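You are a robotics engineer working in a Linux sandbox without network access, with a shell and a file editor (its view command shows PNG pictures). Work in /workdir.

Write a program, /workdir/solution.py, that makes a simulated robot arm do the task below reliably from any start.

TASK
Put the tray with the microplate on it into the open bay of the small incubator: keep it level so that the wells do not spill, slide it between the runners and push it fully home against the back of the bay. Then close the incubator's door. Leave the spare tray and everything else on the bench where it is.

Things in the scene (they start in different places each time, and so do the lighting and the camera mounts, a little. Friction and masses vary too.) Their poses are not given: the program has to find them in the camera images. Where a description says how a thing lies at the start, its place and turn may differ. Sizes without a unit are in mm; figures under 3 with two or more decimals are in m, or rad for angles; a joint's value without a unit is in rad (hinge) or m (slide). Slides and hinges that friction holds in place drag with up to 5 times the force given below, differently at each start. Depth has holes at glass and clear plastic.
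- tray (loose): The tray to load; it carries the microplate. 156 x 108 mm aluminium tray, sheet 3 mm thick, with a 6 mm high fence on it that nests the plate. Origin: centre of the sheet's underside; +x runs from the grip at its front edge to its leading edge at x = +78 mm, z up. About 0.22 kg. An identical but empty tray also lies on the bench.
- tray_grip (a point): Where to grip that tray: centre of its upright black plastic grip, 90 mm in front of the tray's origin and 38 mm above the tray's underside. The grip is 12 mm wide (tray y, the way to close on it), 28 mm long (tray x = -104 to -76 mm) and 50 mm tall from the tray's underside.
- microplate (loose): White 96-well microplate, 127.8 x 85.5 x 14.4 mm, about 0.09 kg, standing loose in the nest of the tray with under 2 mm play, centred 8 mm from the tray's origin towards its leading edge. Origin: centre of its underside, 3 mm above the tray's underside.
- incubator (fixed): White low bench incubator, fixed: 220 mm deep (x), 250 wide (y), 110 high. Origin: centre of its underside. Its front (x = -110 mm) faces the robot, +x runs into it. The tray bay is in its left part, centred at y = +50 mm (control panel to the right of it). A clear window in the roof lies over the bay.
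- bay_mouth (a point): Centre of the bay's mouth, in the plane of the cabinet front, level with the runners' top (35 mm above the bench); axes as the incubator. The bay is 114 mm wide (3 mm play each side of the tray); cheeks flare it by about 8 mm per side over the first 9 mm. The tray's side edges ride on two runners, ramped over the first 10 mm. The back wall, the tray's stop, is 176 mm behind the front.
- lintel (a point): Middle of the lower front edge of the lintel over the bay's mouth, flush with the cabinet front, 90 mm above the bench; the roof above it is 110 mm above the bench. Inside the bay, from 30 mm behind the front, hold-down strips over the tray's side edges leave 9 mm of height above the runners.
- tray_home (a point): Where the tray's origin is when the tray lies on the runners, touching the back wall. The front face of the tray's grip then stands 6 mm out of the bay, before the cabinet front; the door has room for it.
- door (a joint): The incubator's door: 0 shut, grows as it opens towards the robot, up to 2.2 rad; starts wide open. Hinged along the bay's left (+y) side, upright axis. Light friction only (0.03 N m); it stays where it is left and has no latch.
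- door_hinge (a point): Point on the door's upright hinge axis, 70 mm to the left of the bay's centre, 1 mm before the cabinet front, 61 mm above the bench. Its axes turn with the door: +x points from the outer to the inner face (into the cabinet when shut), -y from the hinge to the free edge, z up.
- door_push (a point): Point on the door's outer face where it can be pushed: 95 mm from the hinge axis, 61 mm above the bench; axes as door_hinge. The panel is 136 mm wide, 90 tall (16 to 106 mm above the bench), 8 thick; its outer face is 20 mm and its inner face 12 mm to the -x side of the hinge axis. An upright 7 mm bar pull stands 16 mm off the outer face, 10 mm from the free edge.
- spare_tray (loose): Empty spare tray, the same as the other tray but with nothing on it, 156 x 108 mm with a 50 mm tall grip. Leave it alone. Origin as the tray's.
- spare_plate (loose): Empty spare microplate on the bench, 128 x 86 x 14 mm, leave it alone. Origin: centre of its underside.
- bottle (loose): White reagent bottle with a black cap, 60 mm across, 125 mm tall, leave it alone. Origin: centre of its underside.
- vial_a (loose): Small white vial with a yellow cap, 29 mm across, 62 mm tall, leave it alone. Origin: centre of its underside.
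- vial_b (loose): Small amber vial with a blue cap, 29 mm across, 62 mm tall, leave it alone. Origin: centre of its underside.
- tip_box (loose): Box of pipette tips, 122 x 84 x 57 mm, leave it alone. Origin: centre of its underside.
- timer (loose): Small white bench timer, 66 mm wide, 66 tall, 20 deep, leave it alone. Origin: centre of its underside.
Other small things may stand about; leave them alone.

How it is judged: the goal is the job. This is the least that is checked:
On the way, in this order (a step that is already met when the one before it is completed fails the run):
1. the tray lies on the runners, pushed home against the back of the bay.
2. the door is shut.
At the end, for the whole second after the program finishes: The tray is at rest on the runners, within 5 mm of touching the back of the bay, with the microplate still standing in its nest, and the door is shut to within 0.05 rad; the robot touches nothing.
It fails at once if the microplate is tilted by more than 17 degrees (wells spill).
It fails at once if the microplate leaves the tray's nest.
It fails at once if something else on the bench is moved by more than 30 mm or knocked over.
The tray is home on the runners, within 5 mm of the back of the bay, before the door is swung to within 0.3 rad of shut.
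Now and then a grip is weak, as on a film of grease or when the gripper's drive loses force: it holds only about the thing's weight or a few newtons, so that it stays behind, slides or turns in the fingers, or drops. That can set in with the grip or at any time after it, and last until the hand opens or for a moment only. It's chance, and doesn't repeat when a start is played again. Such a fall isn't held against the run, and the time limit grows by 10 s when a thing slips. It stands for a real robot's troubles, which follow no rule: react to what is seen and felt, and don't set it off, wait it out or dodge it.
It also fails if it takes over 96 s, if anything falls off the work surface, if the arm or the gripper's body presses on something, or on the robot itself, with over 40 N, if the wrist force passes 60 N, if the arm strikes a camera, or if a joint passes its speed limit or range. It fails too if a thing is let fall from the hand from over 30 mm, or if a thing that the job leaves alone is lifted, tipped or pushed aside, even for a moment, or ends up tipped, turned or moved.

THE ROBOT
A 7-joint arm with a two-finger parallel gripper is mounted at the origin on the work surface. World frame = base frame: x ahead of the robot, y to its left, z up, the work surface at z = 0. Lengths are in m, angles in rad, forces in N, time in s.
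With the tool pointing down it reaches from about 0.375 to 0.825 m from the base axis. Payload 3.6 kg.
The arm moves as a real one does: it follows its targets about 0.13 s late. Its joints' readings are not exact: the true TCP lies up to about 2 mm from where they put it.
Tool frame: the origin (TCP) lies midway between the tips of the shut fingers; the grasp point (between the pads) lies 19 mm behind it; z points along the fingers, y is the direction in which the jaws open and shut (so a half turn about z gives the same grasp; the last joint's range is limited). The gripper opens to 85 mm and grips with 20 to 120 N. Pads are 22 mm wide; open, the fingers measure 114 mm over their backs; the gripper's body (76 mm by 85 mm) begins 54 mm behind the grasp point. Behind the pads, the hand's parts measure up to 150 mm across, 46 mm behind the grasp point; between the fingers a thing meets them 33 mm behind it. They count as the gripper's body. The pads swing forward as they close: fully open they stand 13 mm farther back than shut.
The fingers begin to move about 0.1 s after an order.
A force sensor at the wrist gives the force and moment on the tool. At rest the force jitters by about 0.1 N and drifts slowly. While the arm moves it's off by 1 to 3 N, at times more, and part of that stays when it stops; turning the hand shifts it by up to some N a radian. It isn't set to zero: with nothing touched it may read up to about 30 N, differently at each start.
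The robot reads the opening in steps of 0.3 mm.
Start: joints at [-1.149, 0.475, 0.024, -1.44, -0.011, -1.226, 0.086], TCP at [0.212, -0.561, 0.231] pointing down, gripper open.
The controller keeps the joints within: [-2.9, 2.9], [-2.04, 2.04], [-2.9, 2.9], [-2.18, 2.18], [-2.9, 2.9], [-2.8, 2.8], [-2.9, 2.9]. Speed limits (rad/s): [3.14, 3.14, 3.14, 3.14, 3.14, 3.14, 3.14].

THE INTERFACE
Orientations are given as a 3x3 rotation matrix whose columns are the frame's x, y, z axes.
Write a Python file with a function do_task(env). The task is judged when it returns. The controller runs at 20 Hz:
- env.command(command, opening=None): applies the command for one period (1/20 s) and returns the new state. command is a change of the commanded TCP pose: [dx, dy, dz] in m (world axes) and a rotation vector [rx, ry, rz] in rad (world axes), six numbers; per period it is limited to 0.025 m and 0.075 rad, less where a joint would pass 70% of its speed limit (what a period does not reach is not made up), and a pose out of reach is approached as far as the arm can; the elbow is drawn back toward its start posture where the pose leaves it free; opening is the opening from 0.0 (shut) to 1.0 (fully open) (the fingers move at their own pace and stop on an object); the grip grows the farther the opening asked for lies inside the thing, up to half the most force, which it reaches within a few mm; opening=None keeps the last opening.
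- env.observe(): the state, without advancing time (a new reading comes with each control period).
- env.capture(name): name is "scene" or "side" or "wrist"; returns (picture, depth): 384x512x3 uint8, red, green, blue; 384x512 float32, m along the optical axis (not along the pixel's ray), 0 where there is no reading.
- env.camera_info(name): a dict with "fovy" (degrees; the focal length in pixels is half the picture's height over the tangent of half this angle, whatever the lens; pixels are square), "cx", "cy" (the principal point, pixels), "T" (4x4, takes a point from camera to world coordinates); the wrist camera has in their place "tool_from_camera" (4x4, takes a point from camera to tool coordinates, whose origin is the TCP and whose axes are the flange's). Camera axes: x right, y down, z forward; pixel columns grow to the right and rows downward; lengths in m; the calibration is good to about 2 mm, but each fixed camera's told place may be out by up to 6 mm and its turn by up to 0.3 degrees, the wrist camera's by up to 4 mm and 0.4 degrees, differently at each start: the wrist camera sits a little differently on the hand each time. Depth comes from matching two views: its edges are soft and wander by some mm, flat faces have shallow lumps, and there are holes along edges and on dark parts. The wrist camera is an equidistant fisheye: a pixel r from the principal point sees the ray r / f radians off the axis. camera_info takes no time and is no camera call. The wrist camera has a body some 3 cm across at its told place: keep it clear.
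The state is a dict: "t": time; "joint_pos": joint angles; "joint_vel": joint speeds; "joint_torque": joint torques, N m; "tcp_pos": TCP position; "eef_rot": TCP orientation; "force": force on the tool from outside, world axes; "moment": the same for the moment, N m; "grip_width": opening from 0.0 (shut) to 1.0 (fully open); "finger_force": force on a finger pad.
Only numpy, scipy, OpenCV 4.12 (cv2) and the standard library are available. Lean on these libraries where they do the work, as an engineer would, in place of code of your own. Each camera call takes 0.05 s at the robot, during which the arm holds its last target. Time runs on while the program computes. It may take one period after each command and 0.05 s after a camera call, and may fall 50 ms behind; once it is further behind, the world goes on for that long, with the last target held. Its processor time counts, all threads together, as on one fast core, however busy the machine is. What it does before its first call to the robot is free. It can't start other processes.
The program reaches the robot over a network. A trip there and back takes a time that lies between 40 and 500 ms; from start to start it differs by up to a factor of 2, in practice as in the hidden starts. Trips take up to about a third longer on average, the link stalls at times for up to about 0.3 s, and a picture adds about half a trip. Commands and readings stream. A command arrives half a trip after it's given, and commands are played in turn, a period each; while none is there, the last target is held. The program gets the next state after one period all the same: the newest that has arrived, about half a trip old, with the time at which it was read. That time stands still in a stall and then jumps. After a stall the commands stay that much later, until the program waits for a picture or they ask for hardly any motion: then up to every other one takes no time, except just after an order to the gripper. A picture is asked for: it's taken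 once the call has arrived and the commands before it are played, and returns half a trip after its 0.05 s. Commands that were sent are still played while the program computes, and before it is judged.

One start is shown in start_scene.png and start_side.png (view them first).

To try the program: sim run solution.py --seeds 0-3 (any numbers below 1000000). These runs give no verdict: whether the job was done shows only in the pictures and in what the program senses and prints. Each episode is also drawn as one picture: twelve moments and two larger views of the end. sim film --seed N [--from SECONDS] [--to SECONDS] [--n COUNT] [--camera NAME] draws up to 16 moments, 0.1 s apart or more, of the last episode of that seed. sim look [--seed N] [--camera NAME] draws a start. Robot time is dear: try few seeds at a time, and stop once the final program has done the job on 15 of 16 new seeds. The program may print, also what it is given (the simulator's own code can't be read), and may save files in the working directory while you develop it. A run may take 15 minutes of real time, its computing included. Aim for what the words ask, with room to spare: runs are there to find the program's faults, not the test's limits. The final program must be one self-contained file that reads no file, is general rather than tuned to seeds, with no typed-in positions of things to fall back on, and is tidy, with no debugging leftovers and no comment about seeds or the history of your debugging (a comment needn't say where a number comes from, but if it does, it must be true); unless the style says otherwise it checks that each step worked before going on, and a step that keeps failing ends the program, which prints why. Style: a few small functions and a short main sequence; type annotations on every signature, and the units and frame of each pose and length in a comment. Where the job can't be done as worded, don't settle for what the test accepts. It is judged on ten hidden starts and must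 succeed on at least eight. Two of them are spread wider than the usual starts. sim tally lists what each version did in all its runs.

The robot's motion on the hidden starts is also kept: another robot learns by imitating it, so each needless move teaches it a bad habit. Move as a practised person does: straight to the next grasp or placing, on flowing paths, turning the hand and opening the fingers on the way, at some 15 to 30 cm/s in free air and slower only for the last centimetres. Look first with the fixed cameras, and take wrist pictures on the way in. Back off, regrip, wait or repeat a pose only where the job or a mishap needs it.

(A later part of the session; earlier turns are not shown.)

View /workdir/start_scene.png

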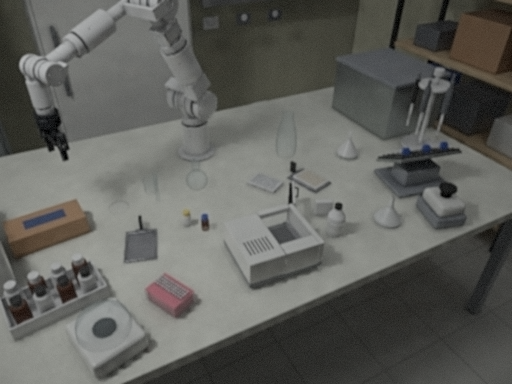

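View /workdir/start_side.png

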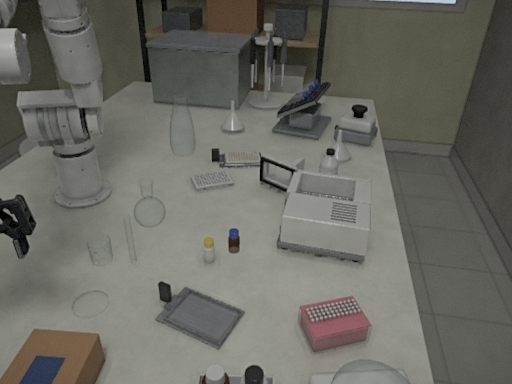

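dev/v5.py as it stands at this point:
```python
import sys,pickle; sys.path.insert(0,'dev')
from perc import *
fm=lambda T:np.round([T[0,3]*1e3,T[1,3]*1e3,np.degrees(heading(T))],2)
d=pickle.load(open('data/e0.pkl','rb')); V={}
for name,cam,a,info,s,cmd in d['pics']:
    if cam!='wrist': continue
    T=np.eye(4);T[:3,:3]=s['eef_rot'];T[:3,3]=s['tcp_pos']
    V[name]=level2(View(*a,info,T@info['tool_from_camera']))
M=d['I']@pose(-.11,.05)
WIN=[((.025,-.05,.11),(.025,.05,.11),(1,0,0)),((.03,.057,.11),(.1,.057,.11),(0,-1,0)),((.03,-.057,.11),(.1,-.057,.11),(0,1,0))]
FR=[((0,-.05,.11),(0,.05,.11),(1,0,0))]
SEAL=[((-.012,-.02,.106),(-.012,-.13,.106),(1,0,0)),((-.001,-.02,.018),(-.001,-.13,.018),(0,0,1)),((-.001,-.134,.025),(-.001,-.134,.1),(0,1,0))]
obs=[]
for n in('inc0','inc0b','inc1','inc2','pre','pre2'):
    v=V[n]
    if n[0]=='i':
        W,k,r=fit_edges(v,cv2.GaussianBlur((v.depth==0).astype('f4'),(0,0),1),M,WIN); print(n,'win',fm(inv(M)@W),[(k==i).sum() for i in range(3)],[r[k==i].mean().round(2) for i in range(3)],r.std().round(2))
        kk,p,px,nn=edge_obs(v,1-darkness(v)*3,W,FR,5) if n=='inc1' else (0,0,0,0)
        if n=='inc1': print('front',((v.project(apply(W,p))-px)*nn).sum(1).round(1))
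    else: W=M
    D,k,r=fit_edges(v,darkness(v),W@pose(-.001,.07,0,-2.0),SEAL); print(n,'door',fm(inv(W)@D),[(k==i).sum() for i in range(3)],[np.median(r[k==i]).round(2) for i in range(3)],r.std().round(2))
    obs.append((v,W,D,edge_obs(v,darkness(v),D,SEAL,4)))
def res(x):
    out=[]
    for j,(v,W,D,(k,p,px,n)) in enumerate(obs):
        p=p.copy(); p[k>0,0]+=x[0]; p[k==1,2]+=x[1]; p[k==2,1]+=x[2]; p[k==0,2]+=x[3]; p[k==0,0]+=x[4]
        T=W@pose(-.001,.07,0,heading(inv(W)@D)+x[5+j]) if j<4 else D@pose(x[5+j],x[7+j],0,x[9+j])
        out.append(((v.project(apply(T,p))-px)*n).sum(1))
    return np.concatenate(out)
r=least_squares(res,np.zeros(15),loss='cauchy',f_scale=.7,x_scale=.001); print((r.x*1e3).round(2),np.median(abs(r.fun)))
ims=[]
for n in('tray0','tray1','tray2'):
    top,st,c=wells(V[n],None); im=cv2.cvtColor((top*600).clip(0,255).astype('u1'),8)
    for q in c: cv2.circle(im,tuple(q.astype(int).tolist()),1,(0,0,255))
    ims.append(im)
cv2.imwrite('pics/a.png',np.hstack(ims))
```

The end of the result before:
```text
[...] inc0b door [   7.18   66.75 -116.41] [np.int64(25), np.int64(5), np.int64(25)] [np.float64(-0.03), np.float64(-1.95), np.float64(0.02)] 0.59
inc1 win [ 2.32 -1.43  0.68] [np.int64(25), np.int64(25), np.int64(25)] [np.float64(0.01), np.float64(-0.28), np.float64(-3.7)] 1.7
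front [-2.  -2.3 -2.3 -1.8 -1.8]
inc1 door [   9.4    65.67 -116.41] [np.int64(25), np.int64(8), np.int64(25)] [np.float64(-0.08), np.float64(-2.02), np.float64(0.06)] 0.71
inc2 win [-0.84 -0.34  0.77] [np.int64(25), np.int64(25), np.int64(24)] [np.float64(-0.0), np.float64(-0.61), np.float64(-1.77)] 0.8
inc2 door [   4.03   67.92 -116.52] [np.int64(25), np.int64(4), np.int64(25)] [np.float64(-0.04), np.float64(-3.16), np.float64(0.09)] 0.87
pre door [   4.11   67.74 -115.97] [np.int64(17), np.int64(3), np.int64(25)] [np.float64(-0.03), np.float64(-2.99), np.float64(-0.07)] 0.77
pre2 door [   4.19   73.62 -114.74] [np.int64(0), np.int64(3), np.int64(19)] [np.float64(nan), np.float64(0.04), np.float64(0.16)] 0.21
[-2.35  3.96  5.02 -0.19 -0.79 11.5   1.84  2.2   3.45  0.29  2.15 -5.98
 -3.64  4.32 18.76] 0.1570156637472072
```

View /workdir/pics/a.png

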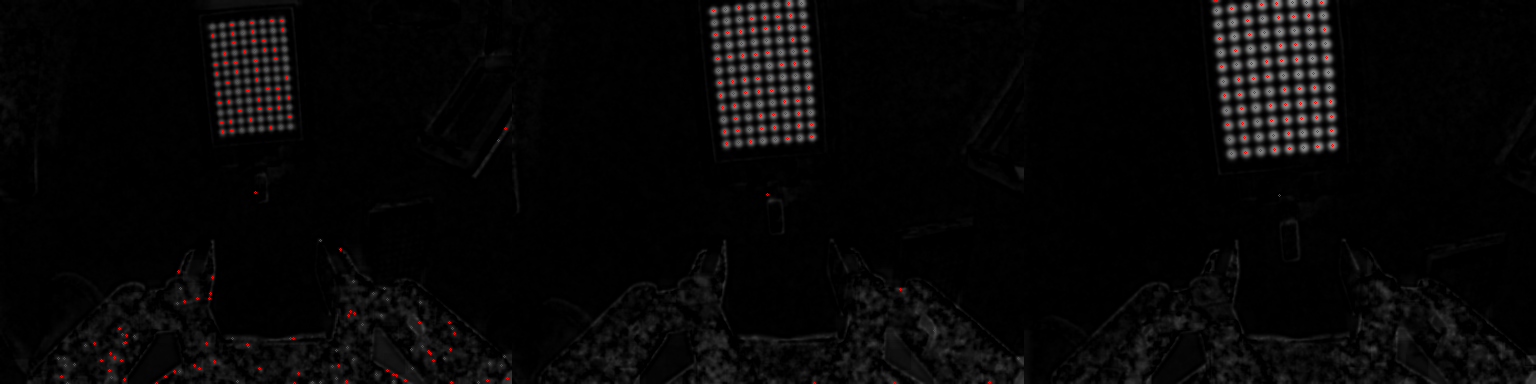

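```bash
cd /workdir; python - <<'E'
s=open('dev/v5.py').read()
s=s.replace("(.025,-.05,.11),(.025,.05,.11)","(.024,-.05,.11),(.024,.05,.11)").replace(".057,",".056,")
s=s.replace("SEAL=[((-.012,-.02,.106),(-.012,-.13,.106),(1,0,0)),((-.001,-.02,.018),(-.001,-.13,.018),(0,0,1)),((-.001,-.134,.025),(-.001,-.134,.1),(0,1,0))]",
"xs,zb,ys=map(float,sys.argv[1:4]); SEAL=[((-.012,-.02,.106),(-.012,-.12,.106),(1,0,0)),((xs,-.02,zb),(xs,-.12,zb),(0,0,1)),((xs,ys,.03),(xs,ys,.095),(0,1,0))]")
s=s[:s.index('ims=[]')]+'''
ims=[]
for v,W,D,(k,p,px,n) in obs:
    im=cv2.resize((255*(v.rgb[:330,:200,::-1]/200).clip(0,1)**.6).astype('u1'),None,fx=3,fy=3)
    for a,b,_ in SEAL: cv2.polylines(im,[((v.project(apply(D,np.linspace(a,b,20)))*3+1)*16).astype('i4')],False,(0,255,0),1,cv2.LINE_AA,4)
    for q in px: cv2.circle(im,tuple((q*3+1).round().astype(int).tolist()),2,(0,0,255))
    ims.append(im)
cv2.imwrite('pics/a.png',np.hstack(ims[2:5]))
'''
s=s.replace("[(k==i).sum() for i in range(3)]","np.bincount(k)").replace("[r[k==i].mean().round(2) for i in range(3)]","np.round([r[k==i].mean() for i in range(3)],2)").replace("[np.median(r[k==i]).round(2) for i in range(3)]","np.round([np.median(r[k==i]) for i in range(3)],2)")
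open('dev/v5.py','w').write(s)
E
python -W ignore dev/v5.py -.003 .022 -.129
```

View /workdir/pics/a.png

```text
inc0 win [4.48 0.53 0.7 ] [25 22 22] [ 0.01 -0.02 -0.02] 0.24
inc0 door [  -3.12   70.89 -116.42] [25  5 25] [ 0.04  0.28 -0.05] 0.19
inc0b win [ 2.73 -0.22  0.74] [25 23 22] [-0.01 -0.03 -0.04] 0.26
inc0b door [  -3.29   70.95 -116.33] [25  5 25] [0.02 0.1  0.01] 0.15
inc1 win [ 3.31 -0.44  0.74] [25 25 25] [-0.   -0.4  -0.46] 0.35
front [ 0.3 -0.7 -0.7  0.  -0.2]
inc1 door [  -2.27   70.25 -116.15] [25  9 25] [ 0.04  0.22 -0.03] 0.22
inc2 win [0.09 0.3  0.73] [25 24 24] [-0.02 -0.16 -0.15] 0.33
inc2 door [  -1.85   69.86 -116.36] [25  3 25] [-0.02  0.01  0.02] 0.3
pre door [  -1.14   70.77 -115.65] [18  2 25] [-0.01  0.54 -0.04] 0.23
pre2 door [  -3.69   65.87 -117.5 ] [ 0  2 20] [ nan 0.   0.07] 0.2
[ 0.74  0.6  -0.66 -0.49  0.13 -0.72 -0.41 -1.69  0.37 -0.5  -6.2   0.92
  1.1   0.71 48.42] 0.12387391525639553
```

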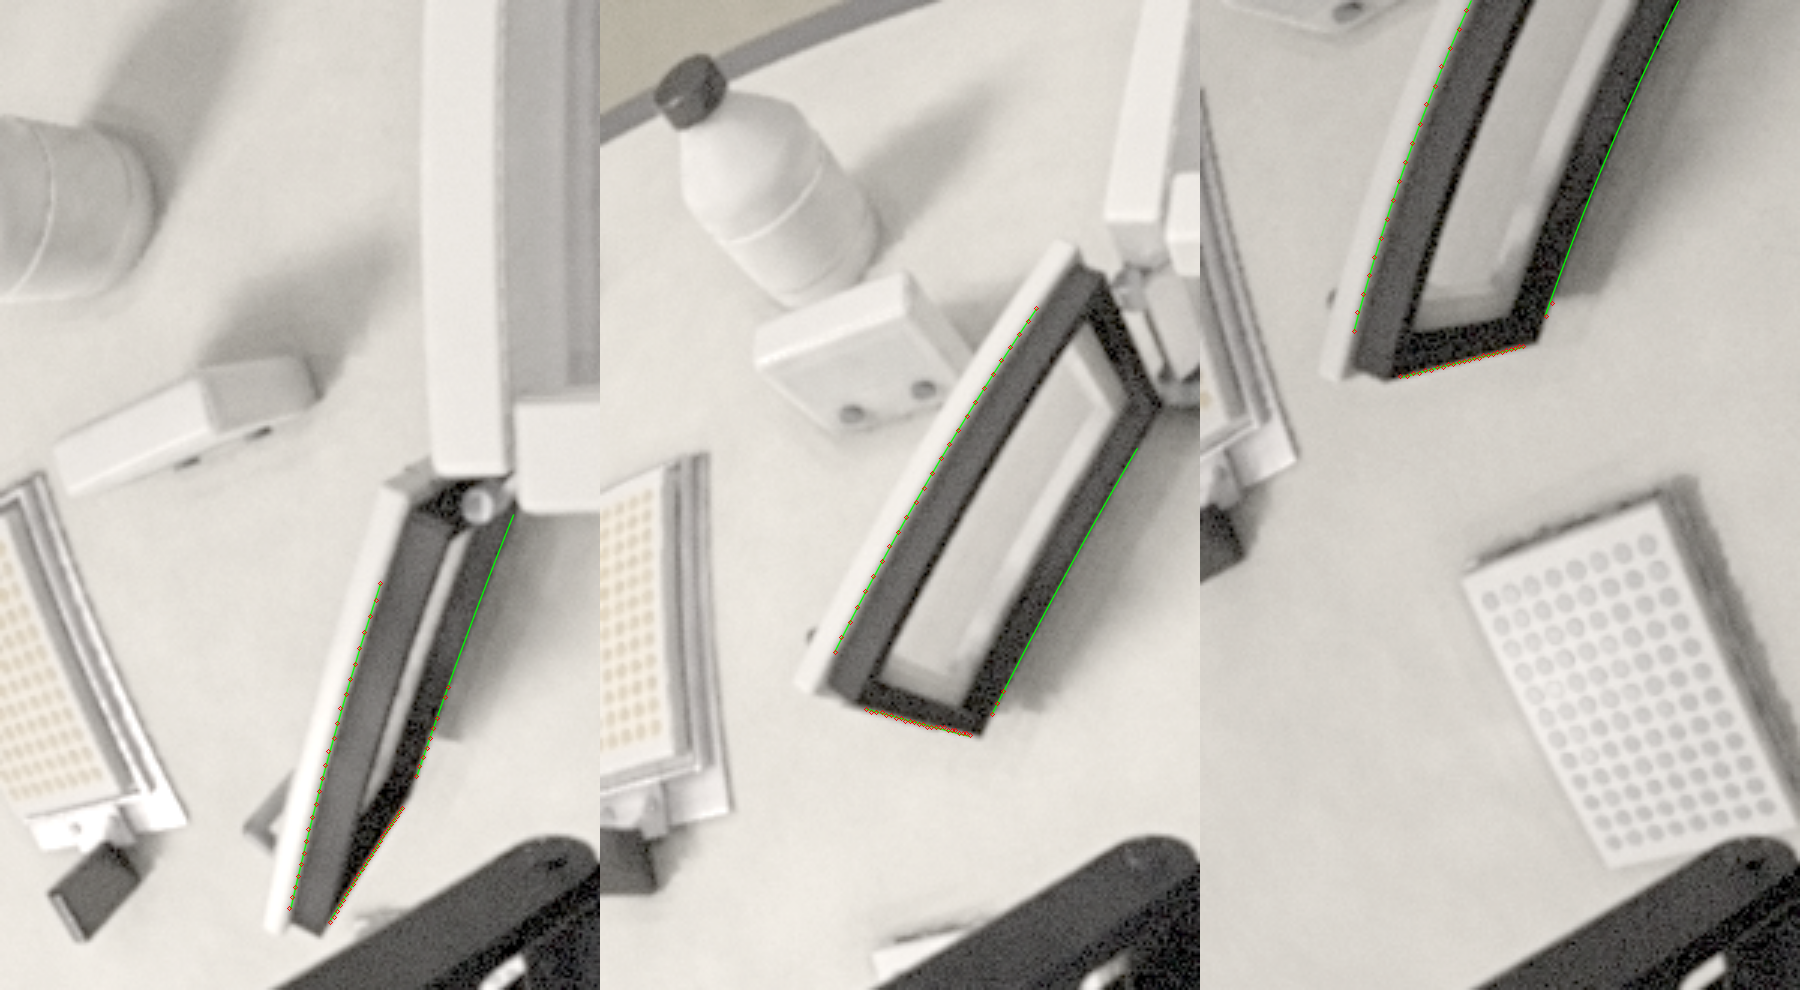

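```bash
cd /workdir; cat > solution.py <<'E'
"""Load the tray with the microplate into the incubator's bay and shut the door.

Lengths are in m, angles in rad, forces in N. A pose is a 4x4 matrix that takes points
from a thing's own frame to the world frame, unless its comment names another frame.

Frames:
  hand   at the TCP; x towards the wrist camera, z up while the fingers point down
  tray   centre of the sheet's underside; x towards the leading edge, z up
  mouth  on the bench under the middle of the bay's mouth; x into the bay, z up
  door   on the bench under the hinge; x towards the inner face, -y towards the free edge
"""
from __future__ import annotations

from typing import Any, Callable, Sequence

import cv2
import numpy as np
from numpy.linalg import inv, norm
from scipy.ndimage import convolve1d, map_coordinates
from scipy.optimize import least_squares
from scipy.sparse.csgraph import connected_components
from scipy.spatial.distance import cdist
from scipy.spatial.transform import Rotation

Array = np.ndarray
Pose = np.ndarray
Patch = tuple[tuple[float, float, float, float], float]  # (x0, x1, y0, y1) in m, weight
Leg = tuple[Pose, float]  # hand pose to pass, speed towards it in m/s

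PERIOD = 0.05  # s
TOOL_FROM_HAND = np.diag([1.0, -1.0, -1.0, 1.0])
FAST = 0.28  # m/s in free air
TURN_RATE = 1.0  # rad/s
INNER_REACH = 0.44  # m from the base axis; paths bend round this circle

# Tray frame, m.
LEADING_EDGE = 0.078
GRIP_X, GRIP_FRONT = -0.090, -0.104
GRASP_Z = 0.015  # height of the TCP on the grip
WELL_PITCH = 0.009
FIRST_WELL = np.array([0.008 - 5.5 * WELL_PITCH, -3.5 * WELL_PITCH, 0.0174])

# Mouth frame, m.
RUNNER_Z, ROOF_Z = 0.035, 0.110
HOME_X = 0.176 - LEADING_EDGE  # the tray's origin when it is home
HINGE = (-0.001, 0.070)
CARRY_Z = 0.14  # the tray's underside clears the door and the bottle
# Edges: one end, the other end, direction towards the marked side.
WINDOW_EDGES = np.array([[(0.024, -0.05, ROOF_Z), (0.024, 0.05, ROOF_Z), (1, 0, 0)],
                         [(0.028, 0.056, ROOF_Z), (0.07, 0.056, ROOF_Z), (0, -1, 0)],
                         [(0.028, -0.056, ROOF_Z), (0.07, -0.056, ROOF_Z), (0, 1, 0)]])

# Door frame, m: the top edge and the free edge of the black seal on the inner face.
SEAL_EDGES = np.array([[(-0.012, -0.03, 0.1055), (-0.012, -0.122, 0.1055), (1, 0, 0)],
                       [(-0.002, -0.130, 0.03), (-0.002, -0.130, 0.095), (0, 1, 0)]])
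DOOR_OUTER_X, DOOR_PUSH_Y, DOOR_PUSH_Z = -0.020, -0.095, 0.082
FINGER_HALF = 0.011  # m from the TCP to the side of the shut fingertips

# Points on the bench, world frame, m, at which the fixed cameras' pictures are compared.
CELL = 0.005
GRID = np.stack(np.meshgrid(np.arange(0.15, 1.1, CELL), np.arange(-0.75, 0.75, CELL), [0.0],
                            indexing="ij"), -1)[:, :, 0]


class Failure(Exception):
    """A step did not work."""


# ---------------------------------------------------------------- geometry

def pose(x: float = 0.0, y: float = 0.0, z: float = 0.0,
         yaw: float = 0.0, pitch: float = 0.0, roll: float = 0.0) -> Pose:
    matrix = np.eye(4)
    matrix[:3, :3] = Rotation.from_euler("ZYX", [yaw, pitch, roll]).as_matrix()
    matrix[:3, 3] = x, y, z
    return matrix


def coordinates(frame: Pose) -> Array:
    """The six arguments of pose() that give this frame."""
    return np.r_[frame[:3, 3], Rotation.from_matrix(frame[:3, :3]).as_euler("ZYX")]


def flat(frame: Pose, z: float = 0.0) -> Pose:
    """The frame made level and put z m above the bench."""
    x, y, _, yaw, _, _ = coordinates(frame)
    return pose(x, y, z, yaw)


def apply(frame: Pose, points: Array) -> Array:
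    return points @ frame[:3, :3].T + frame[:3, 3]


def fit_planar(start: Pose, residuals: Callable[[Pose], Array], scale: float) -> Pose:
    """Shift and turn a pose on the bench to minimise residuals of about the given scale."""
    fit = least_squares(lambda p: residuals(start @ pose(p[0], p[1], yaw=p[2])), np.zeros(3),
                        loss="cauchy", f_scale=scale, x_scale=[0.001, 0.001, 0.01])
    return start @ pose(fit.x[0], fit.x[1], yaw=fit.x[2])


# ---------------------------------------------------------------- seeing

class View:
    """A picture with its depth; the camera's tilt and height are corrected on the bench."""

    def __init__(self, rgb: Array, depth: Array, info: dict[str, Any], camera: Pose) -> None:
        self.rgb = cv2.GaussianBlur(rgb.astype(np.float32), (0, 0), 0.8)
        self.depth = np.where(depth > 0, depth, np.nan)  # m along the optical axis
        self.fisheye = "tool_from_camera" in info
        self.focal = depth.shape[0] / 2 / np.tan(np.radians(info["fovy"]) / 2)  # pixels
        self.centre = np.array([info["cx"], info["cy"]])  # pixels
        self.camera = camera.copy()
        local = self.rays(np.dstack(np.indices(depth.shape)[::-1])) * self.depth[..., None]
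        self._level(local[::4, ::4].reshape(-1, 3))
        self.cloud = apply(self.camera, local)  # world frame, m; NaN at holes

    def _level(self, local: Array) -> None:
        points = apply(self.camera, local)
        bench = (abs(points[:, 2]) < 0.015) & (norm(points[:, :2], axis=1) < 0.9)
        points, local = points[bench], local[bench]
        if len(points) < 500:
            return
        design = np.c_[points[:, :2], np.ones(len(points))]
        inliers = np.ones(len(points), bool)
        for _ in range(5):
            plane = np.linalg.lstsq(design[inliers], points[inliers, 2], rcond=None)[0]
            misfit = abs(design @ plane - points[:, 2])
            inliers = misfit < 2.5 * np.median(misfit)
        self.camera[:3, :3] = pose(pitch=plane[0], roll=-plane[1])[:3, :3] @ self.camera[:3, :3]
        self.camera[2, 3] -= apply(self.camera, local[inliers])[:, 2].mean()

    def rays(self, pixels: Array) -> Array:
        """Camera-frame directions with z = 1."""
        xy = (pixels - self.centre) / self.focal
        if self.fisheye:
            angle = norm(xy, axis=-1, keepdims=True) + 1e-9
            xy = xy * np.tan(angle) / angle
        return np.concatenate([xy, np.ones_like(xy[..., :1])], -1)

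    def project(self, points: Array) -> Array:
        """Pixels (column, row) of world points."""
        local = apply(inv(self.camera), points)
        radius = norm(local[..., :2], axis=-1, keepdims=True) + 1e-9
        off_axis = np.arctan2(radius, local[..., 2:]) if self.fisheye else radius / local[..., 2:]
        return local[..., :2] / radius * off_axis * self.focal + self.centre

    def sample(self, image: Array, points: Array) -> Array:
        """Values of a one-channel image at a 2-D array of world points; NaN outside it."""
        return cv2.remap(image.astype(np.float32), self.project(points).astype(np.float32), None,
                         cv2.INTER_LINEAR, borderValue=np.nan)

    def darkness(self) -> Array:
        """0 for as light as the bench, 1 for black."""
        grey = self.rgb.mean(2)
        return np.clip(1 - grey / np.percentile(grey, 70), 0, 1)

    def yellowness(self) -> Array:
        """Lack of blue compared with the surroundings; about 0.1 to 0.3 on filled wells."""
        yellow = (self.rgb[..., :2].mean(2) - self.rgb[..., 2]) / np.maximum(self.rgb.mean(2), 60)
        return yellow - np.median(yellow[abs(self.cloud[..., 2]) < 0.005])


def match(layers: Sequence[tuple[Array, Sequence[Patch]]], yaws: Array) -> tuple[Pose, float]:
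    """The pose on GRID at which the layers best agree with their patches, and its score."""
    steps = np.arange(-40, 41) * CELL
    offsets = np.stack(np.meshgrid(steps, steps, indexing="ij"), -1)
    best, best_score = np.eye(4), -np.inf
    for yaw in yaws:
        x, y = np.moveaxis(offsets @ pose(yaw=yaw)[:2, :2], -1, 0)
        score = np.ones(GRID.shape[:2], np.float32)
        for layer, patches in layers:
            masks = [((x0 < x) & (x < x1) & (y0 < y) & (y < y1), weight)
                     for (x0, x1, y0, y1), weight in patches]
            kernel = sum(weight * mask / mask.sum() for mask, weight in masks)
            score *= cv2.filter2D(layer.astype(np.float32), -1, kernel,
                                  borderType=cv2.BORDER_CONSTANT).clip(0)
        cell = np.unravel_index(score.argmax(), score.shape)
        if score[cell] > best_score:
            best, best_score = pose(*GRID[cell], yaw), float(score[cell])
    return best, best_score


def find_mouth(views: Sequence[View]) -> Pose:
    """The mouth frame from the fixed cameras: match the roof, then fit the walls."""
    roof = np.any([abs(view.sample(view.cloud[..., 2], GRID + [0, 0, ROOF_Z]) - ROOF_Z) < 0.012
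                   for view in views], 0)
    patches = [((-0.11, 0.11, -0.125, 0.125), 2.2), ((-0.135, 0.135, -0.15, 0.15), -1.8),
               ((-0.08, 0.06, 0.0, 0.1), -0.4)]  # incubator frame: roof, surroundings, window
    cabinet, score = match([(roof, patches)], np.radians(np.arange(-60, 61, 5)))
    if score < 0.35:
        raise Failure("the incubator is not in sight")

    def outside(frame: Pose, points: Array) -> Array:
        return (abs(apply(inv(frame), points)[:, :2]) - [0.11, 0.125]).max(1)

    points = np.vstack([view.cloud[abs(view.cloud[..., 2] - 0.062) < 0.028] for view in views])
    for band in (0.025, 0.012):
        local = apply(inv(cabinet), points)
        walls = points[(abs(outside(cabinet, points)) < band)
                       & (local[:, 0] > -0.095) & (local[:, 1] < 0.11)]
        cabinet = fit_planar(cabinet, lambda frame: outside(frame, walls), band / 4)
    return cabinet @ pose(-0.11, 0.05)


def find_tray(views: Sequence[View]) -> Pose:
    """Rough pose of the loaded tray on the bench: a raised yellowish plate behind a black grip."""
    plates, grips = [], []
    for view in views:
        top = GRID + [0, 0, FIRST_WELL[2]]
        raised = 1 - abs(view.sample(view.cloud[..., 2], top) - FIRST_WELL[2]) / 0.014
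        yellow = 0.4 + view.sample(view.yellowness(), top) / 0.1
        plates.append(raised.clip(0, 1) * yellow.clip(0, 1))
        dark = view.darkness()
        grips.append(np.mean([view.sample(dark, GRID + [0, 0, z]) for z in (0.02, 0.03, 0.04)], 0))
    plate = np.nan_to_num(plates).max(0) * (norm(GRID, axis=2) < 0.9)
    grip = np.nan_to_num(grips).mean(0)
    tray, score = match(
        [(plate, [((-0.056, 0.072, -0.043, 0.043), 1.7), ((-0.076, 0.092, -0.063, 0.063), -1.0)]),
         (grip, [((-0.104, -0.076, -0.008, 0.008), 1.0), ((-0.125, -0.06, -0.04, 0.04), -0.5)])],
        np.radians(np.arange(-120, 121, 8)))
    print("tray score", score)
    if score < 0.04:
        raise Failure("the tray with the microplate is not in sight")
    return tray


def well_centres(view: View) -> tuple[Array, Array]:
    """Pixels and world points of the largest group of yellow spots one well apart."""
    spots = cv2.morphologyEx(view.yellowness(), cv2.MORPH_TOPHAT, np.ones((21, 21), np.uint8))
    spots[view.darkness() > 0.75] = 0
    mask = (spots > 0.55 * np.percentile(spots, 99.3)).astype(np.uint8)
    _, _, stats, pixels = cv2.connectedComponentsWithStats(mask, connectivity=4)
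    depth = cv2.medianBlur(np.nan_to_num(view.depth), 5)[tuple(pixels.round().astype(int).T[::-1])]
    across = np.sqrt(stats[:, cv2.CC_STAT_AREA] * 4 / np.pi) * depth / view.focal  # m
    keep = (across > 0.004) & (across < 0.009) & (stats[:, cv2.CC_STAT_TOP] > 0)
    if keep.sum() < 16:
        raise Failure("the microplate is not in the wrist camera's sight")
    pixels, points = pixels[keep], apply(view.camera, view.rays(pixels[keep]) * depth[keep, None])
    _, groups = connected_components(abs(cdist(points, points) - WELL_PITCH) < 0.002)
    largest = groups == np.bincount(groups).argmax()
    return pixels[largest], points[largest]


def locate_tray(view: View, rough: Pose) -> Pose:
    """The tray's pose from the grid of wells; rough tells which way the tray points."""
    pixels, points = well_centres(view)
    first, second = np.nonzero(abs(cdist(points, points) - WELL_PITCH) < 0.002)
    if len(points) < 16:
        raise Failure("too few wells are in the wrist camera's sight")
    up = np.linalg.svd(points - points.mean(0))[2][2]
    up *= np.sign(up @ (view.camera[:3, 3] - points[0]))
    axes = Rotation.align_vectors([up, rough[:3, 0]], [(0, 0, 1), (1, 0, 0)], [np.inf, 1])[0]
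    links = axes.inv().apply(points[second] - points[first])
    axes *= Rotation.from_euler("z", np.angle(np.sum((links[:, 0] + 1j * links[:, 1]) ** 4)) / 4)
    grid = axes.inv().apply(points)[:, :2] / WELL_PITCH
    index = np.round(grid - np.angle(np.exp(2j * np.pi * grid).sum(0)) / (2 * np.pi))
    index -= index.min(0)
    if index[:, 1].max() != 7 or index[:, 0].max() > 11:
        raise Failure("the microplate is partly out of the wrist camera's sight")
    wells = FIRST_WELL + np.c_[index, np.zeros(len(index))] * WELL_PITCH
    start = np.r_[(points - axes.apply(wells)).mean(0), axes.as_euler("ZYX")]

    def misfit(p: Array) -> Array:  # in pixels, with 1 mm of depth counting as one
        placed = apply(pose(*p), wells)
        return np.r_[(view.project(placed) - pixels).ravel() * 3, (placed - points) @ up * 1000]

    return pose(*least_squares(misfit, start, loss="soft_l1", x_scale=[1, 1, 1, 10, 10, 10]).x)


def fit_edges(view: View, marked: Array, frame: Pose, edges: Array) -> Pose:
    """Shift and turn a frame until its edges lie where the image `marked` steps up."""
    points = np.linspace(edges[:, 0], edges[:, 1], 25, axis=1)  # the frame's own, m
    for reach in (20, 8, 4):  # pixels
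        pixels = view.project(apply(frame, points))
        normals = np.gradient(pixels, axis=1)[..., ::-1] * [1, -1]
        inward = view.project(apply(frame, points + 0.001 * edges[:, None, 2])) - pixels
        normals *= (np.sign((inward * normals).sum(-1)) / norm(normals, axis=-1))[..., None]
        offsets = np.arange(-reach, reach, 0.25)
        lines = pixels[..., None, :] + offsets[:, None] * normals[..., None, :]
        profiles = map_coordinates(marked, [lines[..., 1], lines[..., 0]], order=1, cval=np.nan)
        rise = np.nan_to_num(profiles[..., 8:] - profiles[..., :-8])
        seen = rise.max(-1) > 0.15
        if seen.sum(1).min() < 6:
            raise Failure("an edge of the incubator is not in the wrist camera's sight")
        found = pixels + offsets[rise.argmax(-1) + 4, None] * normals
        frame = fit_planar(frame, lambda moved: (
            (view.project(apply(moved, points)) - found) * normals).sum(-1)[seen], reach / 4)
    return frame


def door_frame(mouth: Pose, angle: float) -> Pose:
    return mouth @ pose(*HINGE, yaw=-angle)


def locate_door(view: View, mouth: Pose) -> tuple[Pose, float]:
    """The mouth frame, corrected by where the open door's hinge is, and the door's angle."""
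    dark = view.darkness()
    angles = np.arange(1.3, 2.3, 0.01)
    across = np.linspace(SEAL_EDGES[0, 0], SEAL_EDGES[0, 1], 25) + [0.005, 0, 0]
    seal, beside = (view.sample(dark, np.array([apply(door_frame(mouth, a), across - [shift, 0, 0])
                                                for a in angles])) for shift in (0, 0.012))
    angle = angles[np.nan_to_num(seal - beside).sum(1).argmax()]
    x, y, _, yaw, _, _ = coordinates(inv(mouth) @ fit_edges(view, dark, door_frame(mouth, angle),
                                                            SEAL_EDGES))
    print("door", x - HINGE[0], y - HINGE[1], -yaw, angle)
    return mouth @ pose(x - HINGE[0], y - HINGE[1]), -yaw


def locate_mouth(view: View, mouth: Pose) -> Pose:
    """The mouth frame from the roof's window, which shows as a hole in the depth."""
    holes = cv2.medianBlur(np.isnan(view.depth).astype(np.float32), 5)
    return fit_edges(view, cv2.GaussianBlur(holes, (0, 0), 1), mouth, WINDOW_EDGES)


# ---------------------------------------------------------------- moving

class Arm:
    """Streams smooth hand paths to the robot and keeps its newest state."""

    def __init__(self, env: Any) -> None:
        self.env = env
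        self.state = env.observe()
        self.target = self.hand()  # the commanded hand pose

    def hand(self) -> Pose:
        tool = np.eye(4)
        tool[:3, :3], tool[:3, 3] = self.state["eef_rot"], self.state["tcp_pos"]
        return tool @ TOOL_FROM_HAND

    def step(self, target: Pose, opening: float | None = None) -> None:
        turn = Rotation.from_matrix(target[:3, :3] @ self.target[:3, :3].T).as_rotvec()
        self.state = self.env.command(np.r_[target[:3, 3] - self.target[:3, 3], turn], opening)
        self.target = target

    def hold(self, seconds: float, opening: float | None = None) -> None:
        for _ in range(round(seconds / PERIOD)):
            self.step(self.target, opening)

    def move(self, *legs: Leg, opening: float | None = None,
             stop: Callable[[], bool] = lambda: False) -> bool:
        """Pass through the poses with rounded corners; True if stop() ended the move early."""
        for target in smooth_path(self.target, legs):
            self.step(target, opening)
            if stop():
                return True
        return False

    def look(self, name: str) -> View:
        rgb, depth = self.env.capture(name)
        self.state = self.env.observe()
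        info = self.env.camera_info(name)
        if name == "wrist":
            return View(rgb, depth, info, self.hand() @ TOOL_FROM_HAND @ info["tool_from_camera"])
        return View(rgb, depth, info, info["T"])


def smooth_path(start: Pose, legs: Sequence[Leg]) -> list[Pose]:
    """One hand pose per period, from rest to rest."""
    knots, times = [coordinates(start)], [0.0]
    for goal, speed in legs:
        knots.append(coordinates(goal))
        change = knots[-1] - knots[-2]
        times.append(times[-1] + max(norm(change[:3]) / speed, norm(change[3:]) / TURN_RATE, 1e-3))
    ticks = np.arange(-4, times[-1] / PERIOD + 5) * PERIOD
    path = np.stack([np.interp(ticks, times, column) for column in np.transpose(knots)], 1)
    closest = min(INNER_REACH, *(norm(knot[:2]) for knot in knots))
    path[:, :2] *= np.maximum(1, closest / norm(path[:, :2], axis=1, keepdims=True))
    window = np.hanning(11)[1:-1]
    return [pose(*row) for row in convolve1d(path, window / window.sum(), axis=0, mode="nearest")[1:]]


# ---------------------------------------------------------------- the job

def show(name: str, frame: Pose) -> None:
    c = coordinates(frame)
    print(name, np.round(c[:3] * 1000, 1), np.round(np.degrees(c[3:]), 2))


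def do_task(env: Any) -> None:
    arm = Arm(env)
    views = [arm.look("scene"), arm.look("side")]
    mouth, tray = find_mouth(views), find_tray(views)
    show("mouth", mouth); show("tray", tray)
    arm.move((flat(tray @ pose(GRIP_X - 0.03, -0.0), 0.17), FAST), (flat(tray @ pose(GRIP_X), 0.125), FAST), opening=0.5)
    arm.hold(0.2)
    tray = locate_tray(arm.look("wrist"), tray); show("tray", tray)
    show("track", inv(arm.target) @ arm.hand())
    arm.target = arm.hand()
    grasp = flat(tray) @ pose(GRIP_X, 0, GRASP_Z)
    arm.move((grasp @ pose(z=0.05), 0.2), (grasp @ pose(z=0.015), 0.15), (grasp, 0.08))
    arm.hold(0.6, 0.0)
    show("held", inv(arm.hand()) @ locate_tray(arm.look("wrist"), tray))
    before = -LEADING_EDGE - 0.02
    arm.move((grasp @ pose(z=0.02), 0.06), (grasp @ pose(z=CARRY_Z), 0.2),
             (mouth @ pose(before + GRIP_X, 0, CARRY_Z + GRASP_Z), 0.24))
    arm.hold(0.2)
    view = arm.look("wrist")
    tray = locate_tray(view, arm.hand()); held = inv(arm.hand()) @ tray; show("held", held); show("tray", tray)
    show("track", inv(arm.target) @ arm.hand())
    mouth, angle = locate_door(view, mouth)
    at = lambda x, z: mouth @ pose(x, 0, RUNNER_Z + z) @ inv(held)
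    base = arm.state["force"]
    arm.move((at(before, 0.02), 0.2), (at(before + 0.01, 0.004), 0.08), (at(-0.05, 0.003), 0.05), (at(0.045, 0.001), 0.08),
             stop=lambda: norm(arm.state["force"] - base) > 20)
    arm.hold(0.2)
    view = arm.look("wrist")
    m2 = locate_mouth(view, mouth); show("mouth2", inv(mouth) @ m2); mouth = m2
    try: show("tray in bay", inv(mouth) @ locate_tray(view, mouth))
    except Failure as e: print(e)
    arm.hold(0.3, 0.35)
    push = lambda x: mouth @ pose(x + GRIP_FRONT - FINGER_HALF, 0, 0.054, pitch=-0.25)
    arm.move((push(0.045 - 0.012), 0.12))
    arm.hold(0.4, 0.0)
    base = arm.state["force"]
    hit = arm.move((push(HOME_X - 0.008), 0.07), (push(HOME_X + 0.006), 0.02), stop=lambda: (base - arm.state["force"]) @ mouth[:3, 0] > 8)
    arm.hold(0.3)
    print("hit", hit, arm.state["force"] - base); show("push", inv(push(HOME_X)) @ arm.hand())
    view = arm.look("wrist")
    try:
        m2 = locate_mouth(view, mouth); show("mouth3", inv(mouth) @ m2)
        show("tray home", inv(m2 @ pose(HOME_X, 0, RUNNER_Z)) @ locate_tray(view, mouth))
    except Failure as e: print(e)
    def behind(a: float, gap: float = 0.0, z: float = DOOR_PUSH_Z) -> Pose:
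        return door_frame(mouth, a) @ pose(DOOR_OUTER_X - FINGER_HALF - gap, DOOR_PUSH_Y, z, a)
    arm.move((mouth @ pose(-0.045, 0, 0.065, pitch=-0.2), 0.15), (mouth @ pose(-0.06, 0.03, 0.135), FAST), (behind(angle, 0.02, 0.135), FAST), (behind(angle, 0.02), 0.2),
             *[(behind(a), 0.15) for a in np.linspace(angle, 0.1, 12)])
    base = arm.state["force"]
    hit = arm.move((behind(-0.05), 0.02), stop=lambda: (base - arm.state["force"]) @ mouth[:3, 0] > 6)
    arm.hold(0.3)
    print("hit", hit, arm.state["force"] - base); show("door", inv(behind(0)) @ arm.hand())
    arm.move((behind(0, 0.015), 0.1), (behind(0, 0.03, 0.14), 0.2))
    arm.hold(0.2)
    arm.look("wrist")
E
cat > dev/wrap.py <<'E'
import sys,os,pickle,importlib,traceback,numpy as np
sys.path.insert(0,'/workdir')
import solution
class Spy:
    def __init__(s,env): s.e=env; s.log=[]; s.pics=[]; s.s0=env.observe()
    def command(s,c,opening=None):
        r=s.e.command(c,opening); s.log.append((np.array(c),opening,r)); return r
    def observe(s): return s.e.observe()
    def camera_info(s,n): return s.e.camera_info(n)
    def capture(s,n):
        a=s.e.capture(n); s.pics.append((n,a,s.e.camera_info(n),s.e.observe(),len(s.log))); return a
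def do_task(env):
    s=Spy(env)
    try: solution.do_task(s)
    except Exception: print(traceback.format_exc())
    finally:
        k=len([f for f in os.listdir('/workdir/data') if f[0]=='r'])
        pickle.dump(dict(log=s.log,pics=s.pics,s0=s.s0),open('/workdir/data/r%d.pkl'%k,'wb')); print('saved r%d'%k)
E
cat > dev/t2.py <<'E'
import sys,pickle,time; sys.path.insert(0,'.')
from solution import *
for s in range(12):
    d=pickle.load(open(f'data/g{s}.pkl','rb')); t=time.time()
    vs=[View(*d[n],d[n][2]['T']) for n in('scene','side')]
    show(f'{s} mouth',find_mouth(vs)); show('tray',find_tray(vs))
d=pickle.load(open('data/e0.pkl','rb')); M=d['I']@pose(-.11,.05)
for name,cam,a,info,s,cmd in d['pics']:
    if cam!='wrist': continue
    T=np.eye(4);T[:3,:3]=s['eef_rot'];T[:3,3]=s['tcp_pos']
    v=View(*a,info,T@info['tool_from_camera'])
    if name[:4]=='tray': show(name,locate_tray(v,d['T']))
    if name[:3]=='inc': show(name,inv(M)@locate_mouth(v,M))
    if name in('pre','inc0','inc1'): locate_door(v,M)
E
python dev/t2.py
```

```text
0 mouth [631.1  -1.5   0. ] [-11.28   0.     0.  ]
tray score 0.1860099732875824
tray [610. 325.   0.] [0. 0. 0.]
1 mouth [611.9  23.    0. ] [10.37  0.    0.  ]
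tray score 0.2587370276451111
tray [585. 255.   0.] [0. 0. 0.]
2 mouth [614.1   2.4   0. ] [-9.42  0.    0.  ]
tray score 0.24590054154396057
tray [505. 310.   0.] [-40.   0.   0.]
3 mouth [596.8 -21.4   0. ] [0.62 0.   0.  ]
tray score 0.3149765431880951
tray [525. 260.   0.] [-16.   0.   0.]
4 mouth [649.7  15.7   0. ] [-9.16  0.    0.  ]
tray score 0.21860045194625854
tray [590. 260.   0.] [-8.  0.  0.]
5 mouth [639.5  36.5   0. ] [-5.06  0.    0.  ]
tray score 0.3279689848423004
tray [ 495. -375.    0.] [-24.   0.   0.]
6 mouth [624.8  -8.2   0. ] [-2.91  0.    0.  ]
tray score 0.3006254732608795
tray [ 480. -305.    0.] [-8.  0.  0.]
7 mouth [631.8  51.5   0. ] [-6.07  0.    0.  ]
tray score 0.20973947644233704
tray [430. 370.   0.] [8. 0. 0.]
8 mouth [608.4  27.8   0. ] [6.55 0.   0.  ]
tray score 0.2940751314163208
tray [ 520. -440.    0.] [-16.   0.   0.]
9 mouth [631.5 -31.3   0. ] [6.15 0.   0.  ]
tray score 0.28111475706100464
tray [ 480. -430.    0.] [8. 0. 0.]
10 mouth [652.5 -13.4   0. ] [-8.28  0.    0.  ]
tray score 0.14418421685695648
tray [500. 410.   0.] [8. 0. 0.]
11 mouth [605.2  20.4   0. ] [-10.39   0.     0.  ]
tray score 0.2835182547569275
tray [ 545. -395.    0.] [-32.   0.   0.]
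inc0 [4.3 0.5 0. ] [0.67 0.   0.  ]
door 0.004990539612061084 -0.00012805011670449784 2.0188492174309527 1.9900000000000007
inc0b [ 2.7 -0.2  0. ] [0.86 0.   0.  ]
inc1 [ 3.3 -0.4  0. ] [0.71 0.   0.  ]
door 0.005192218662862346 -0.0021374133403500306 2.0158052047919366 2.0200000000000005
inc2 [0.  0.1 0. ] [0.82 0.   0.  ]
door 0.0010899393599771426 0.00043045720672185706 2.020092042433764 2.0200000000000005
tray0 [608.8 329.6  -0. ] [4.72 0.1  0.03]
tray1 [608.5 329.7  -0. ] [ 4.72  0.1  -0.08]
tray2 [ 6.084e+02  3.296e+02 -1.000e-01] [ 4.74  0.01 -0.07]
```

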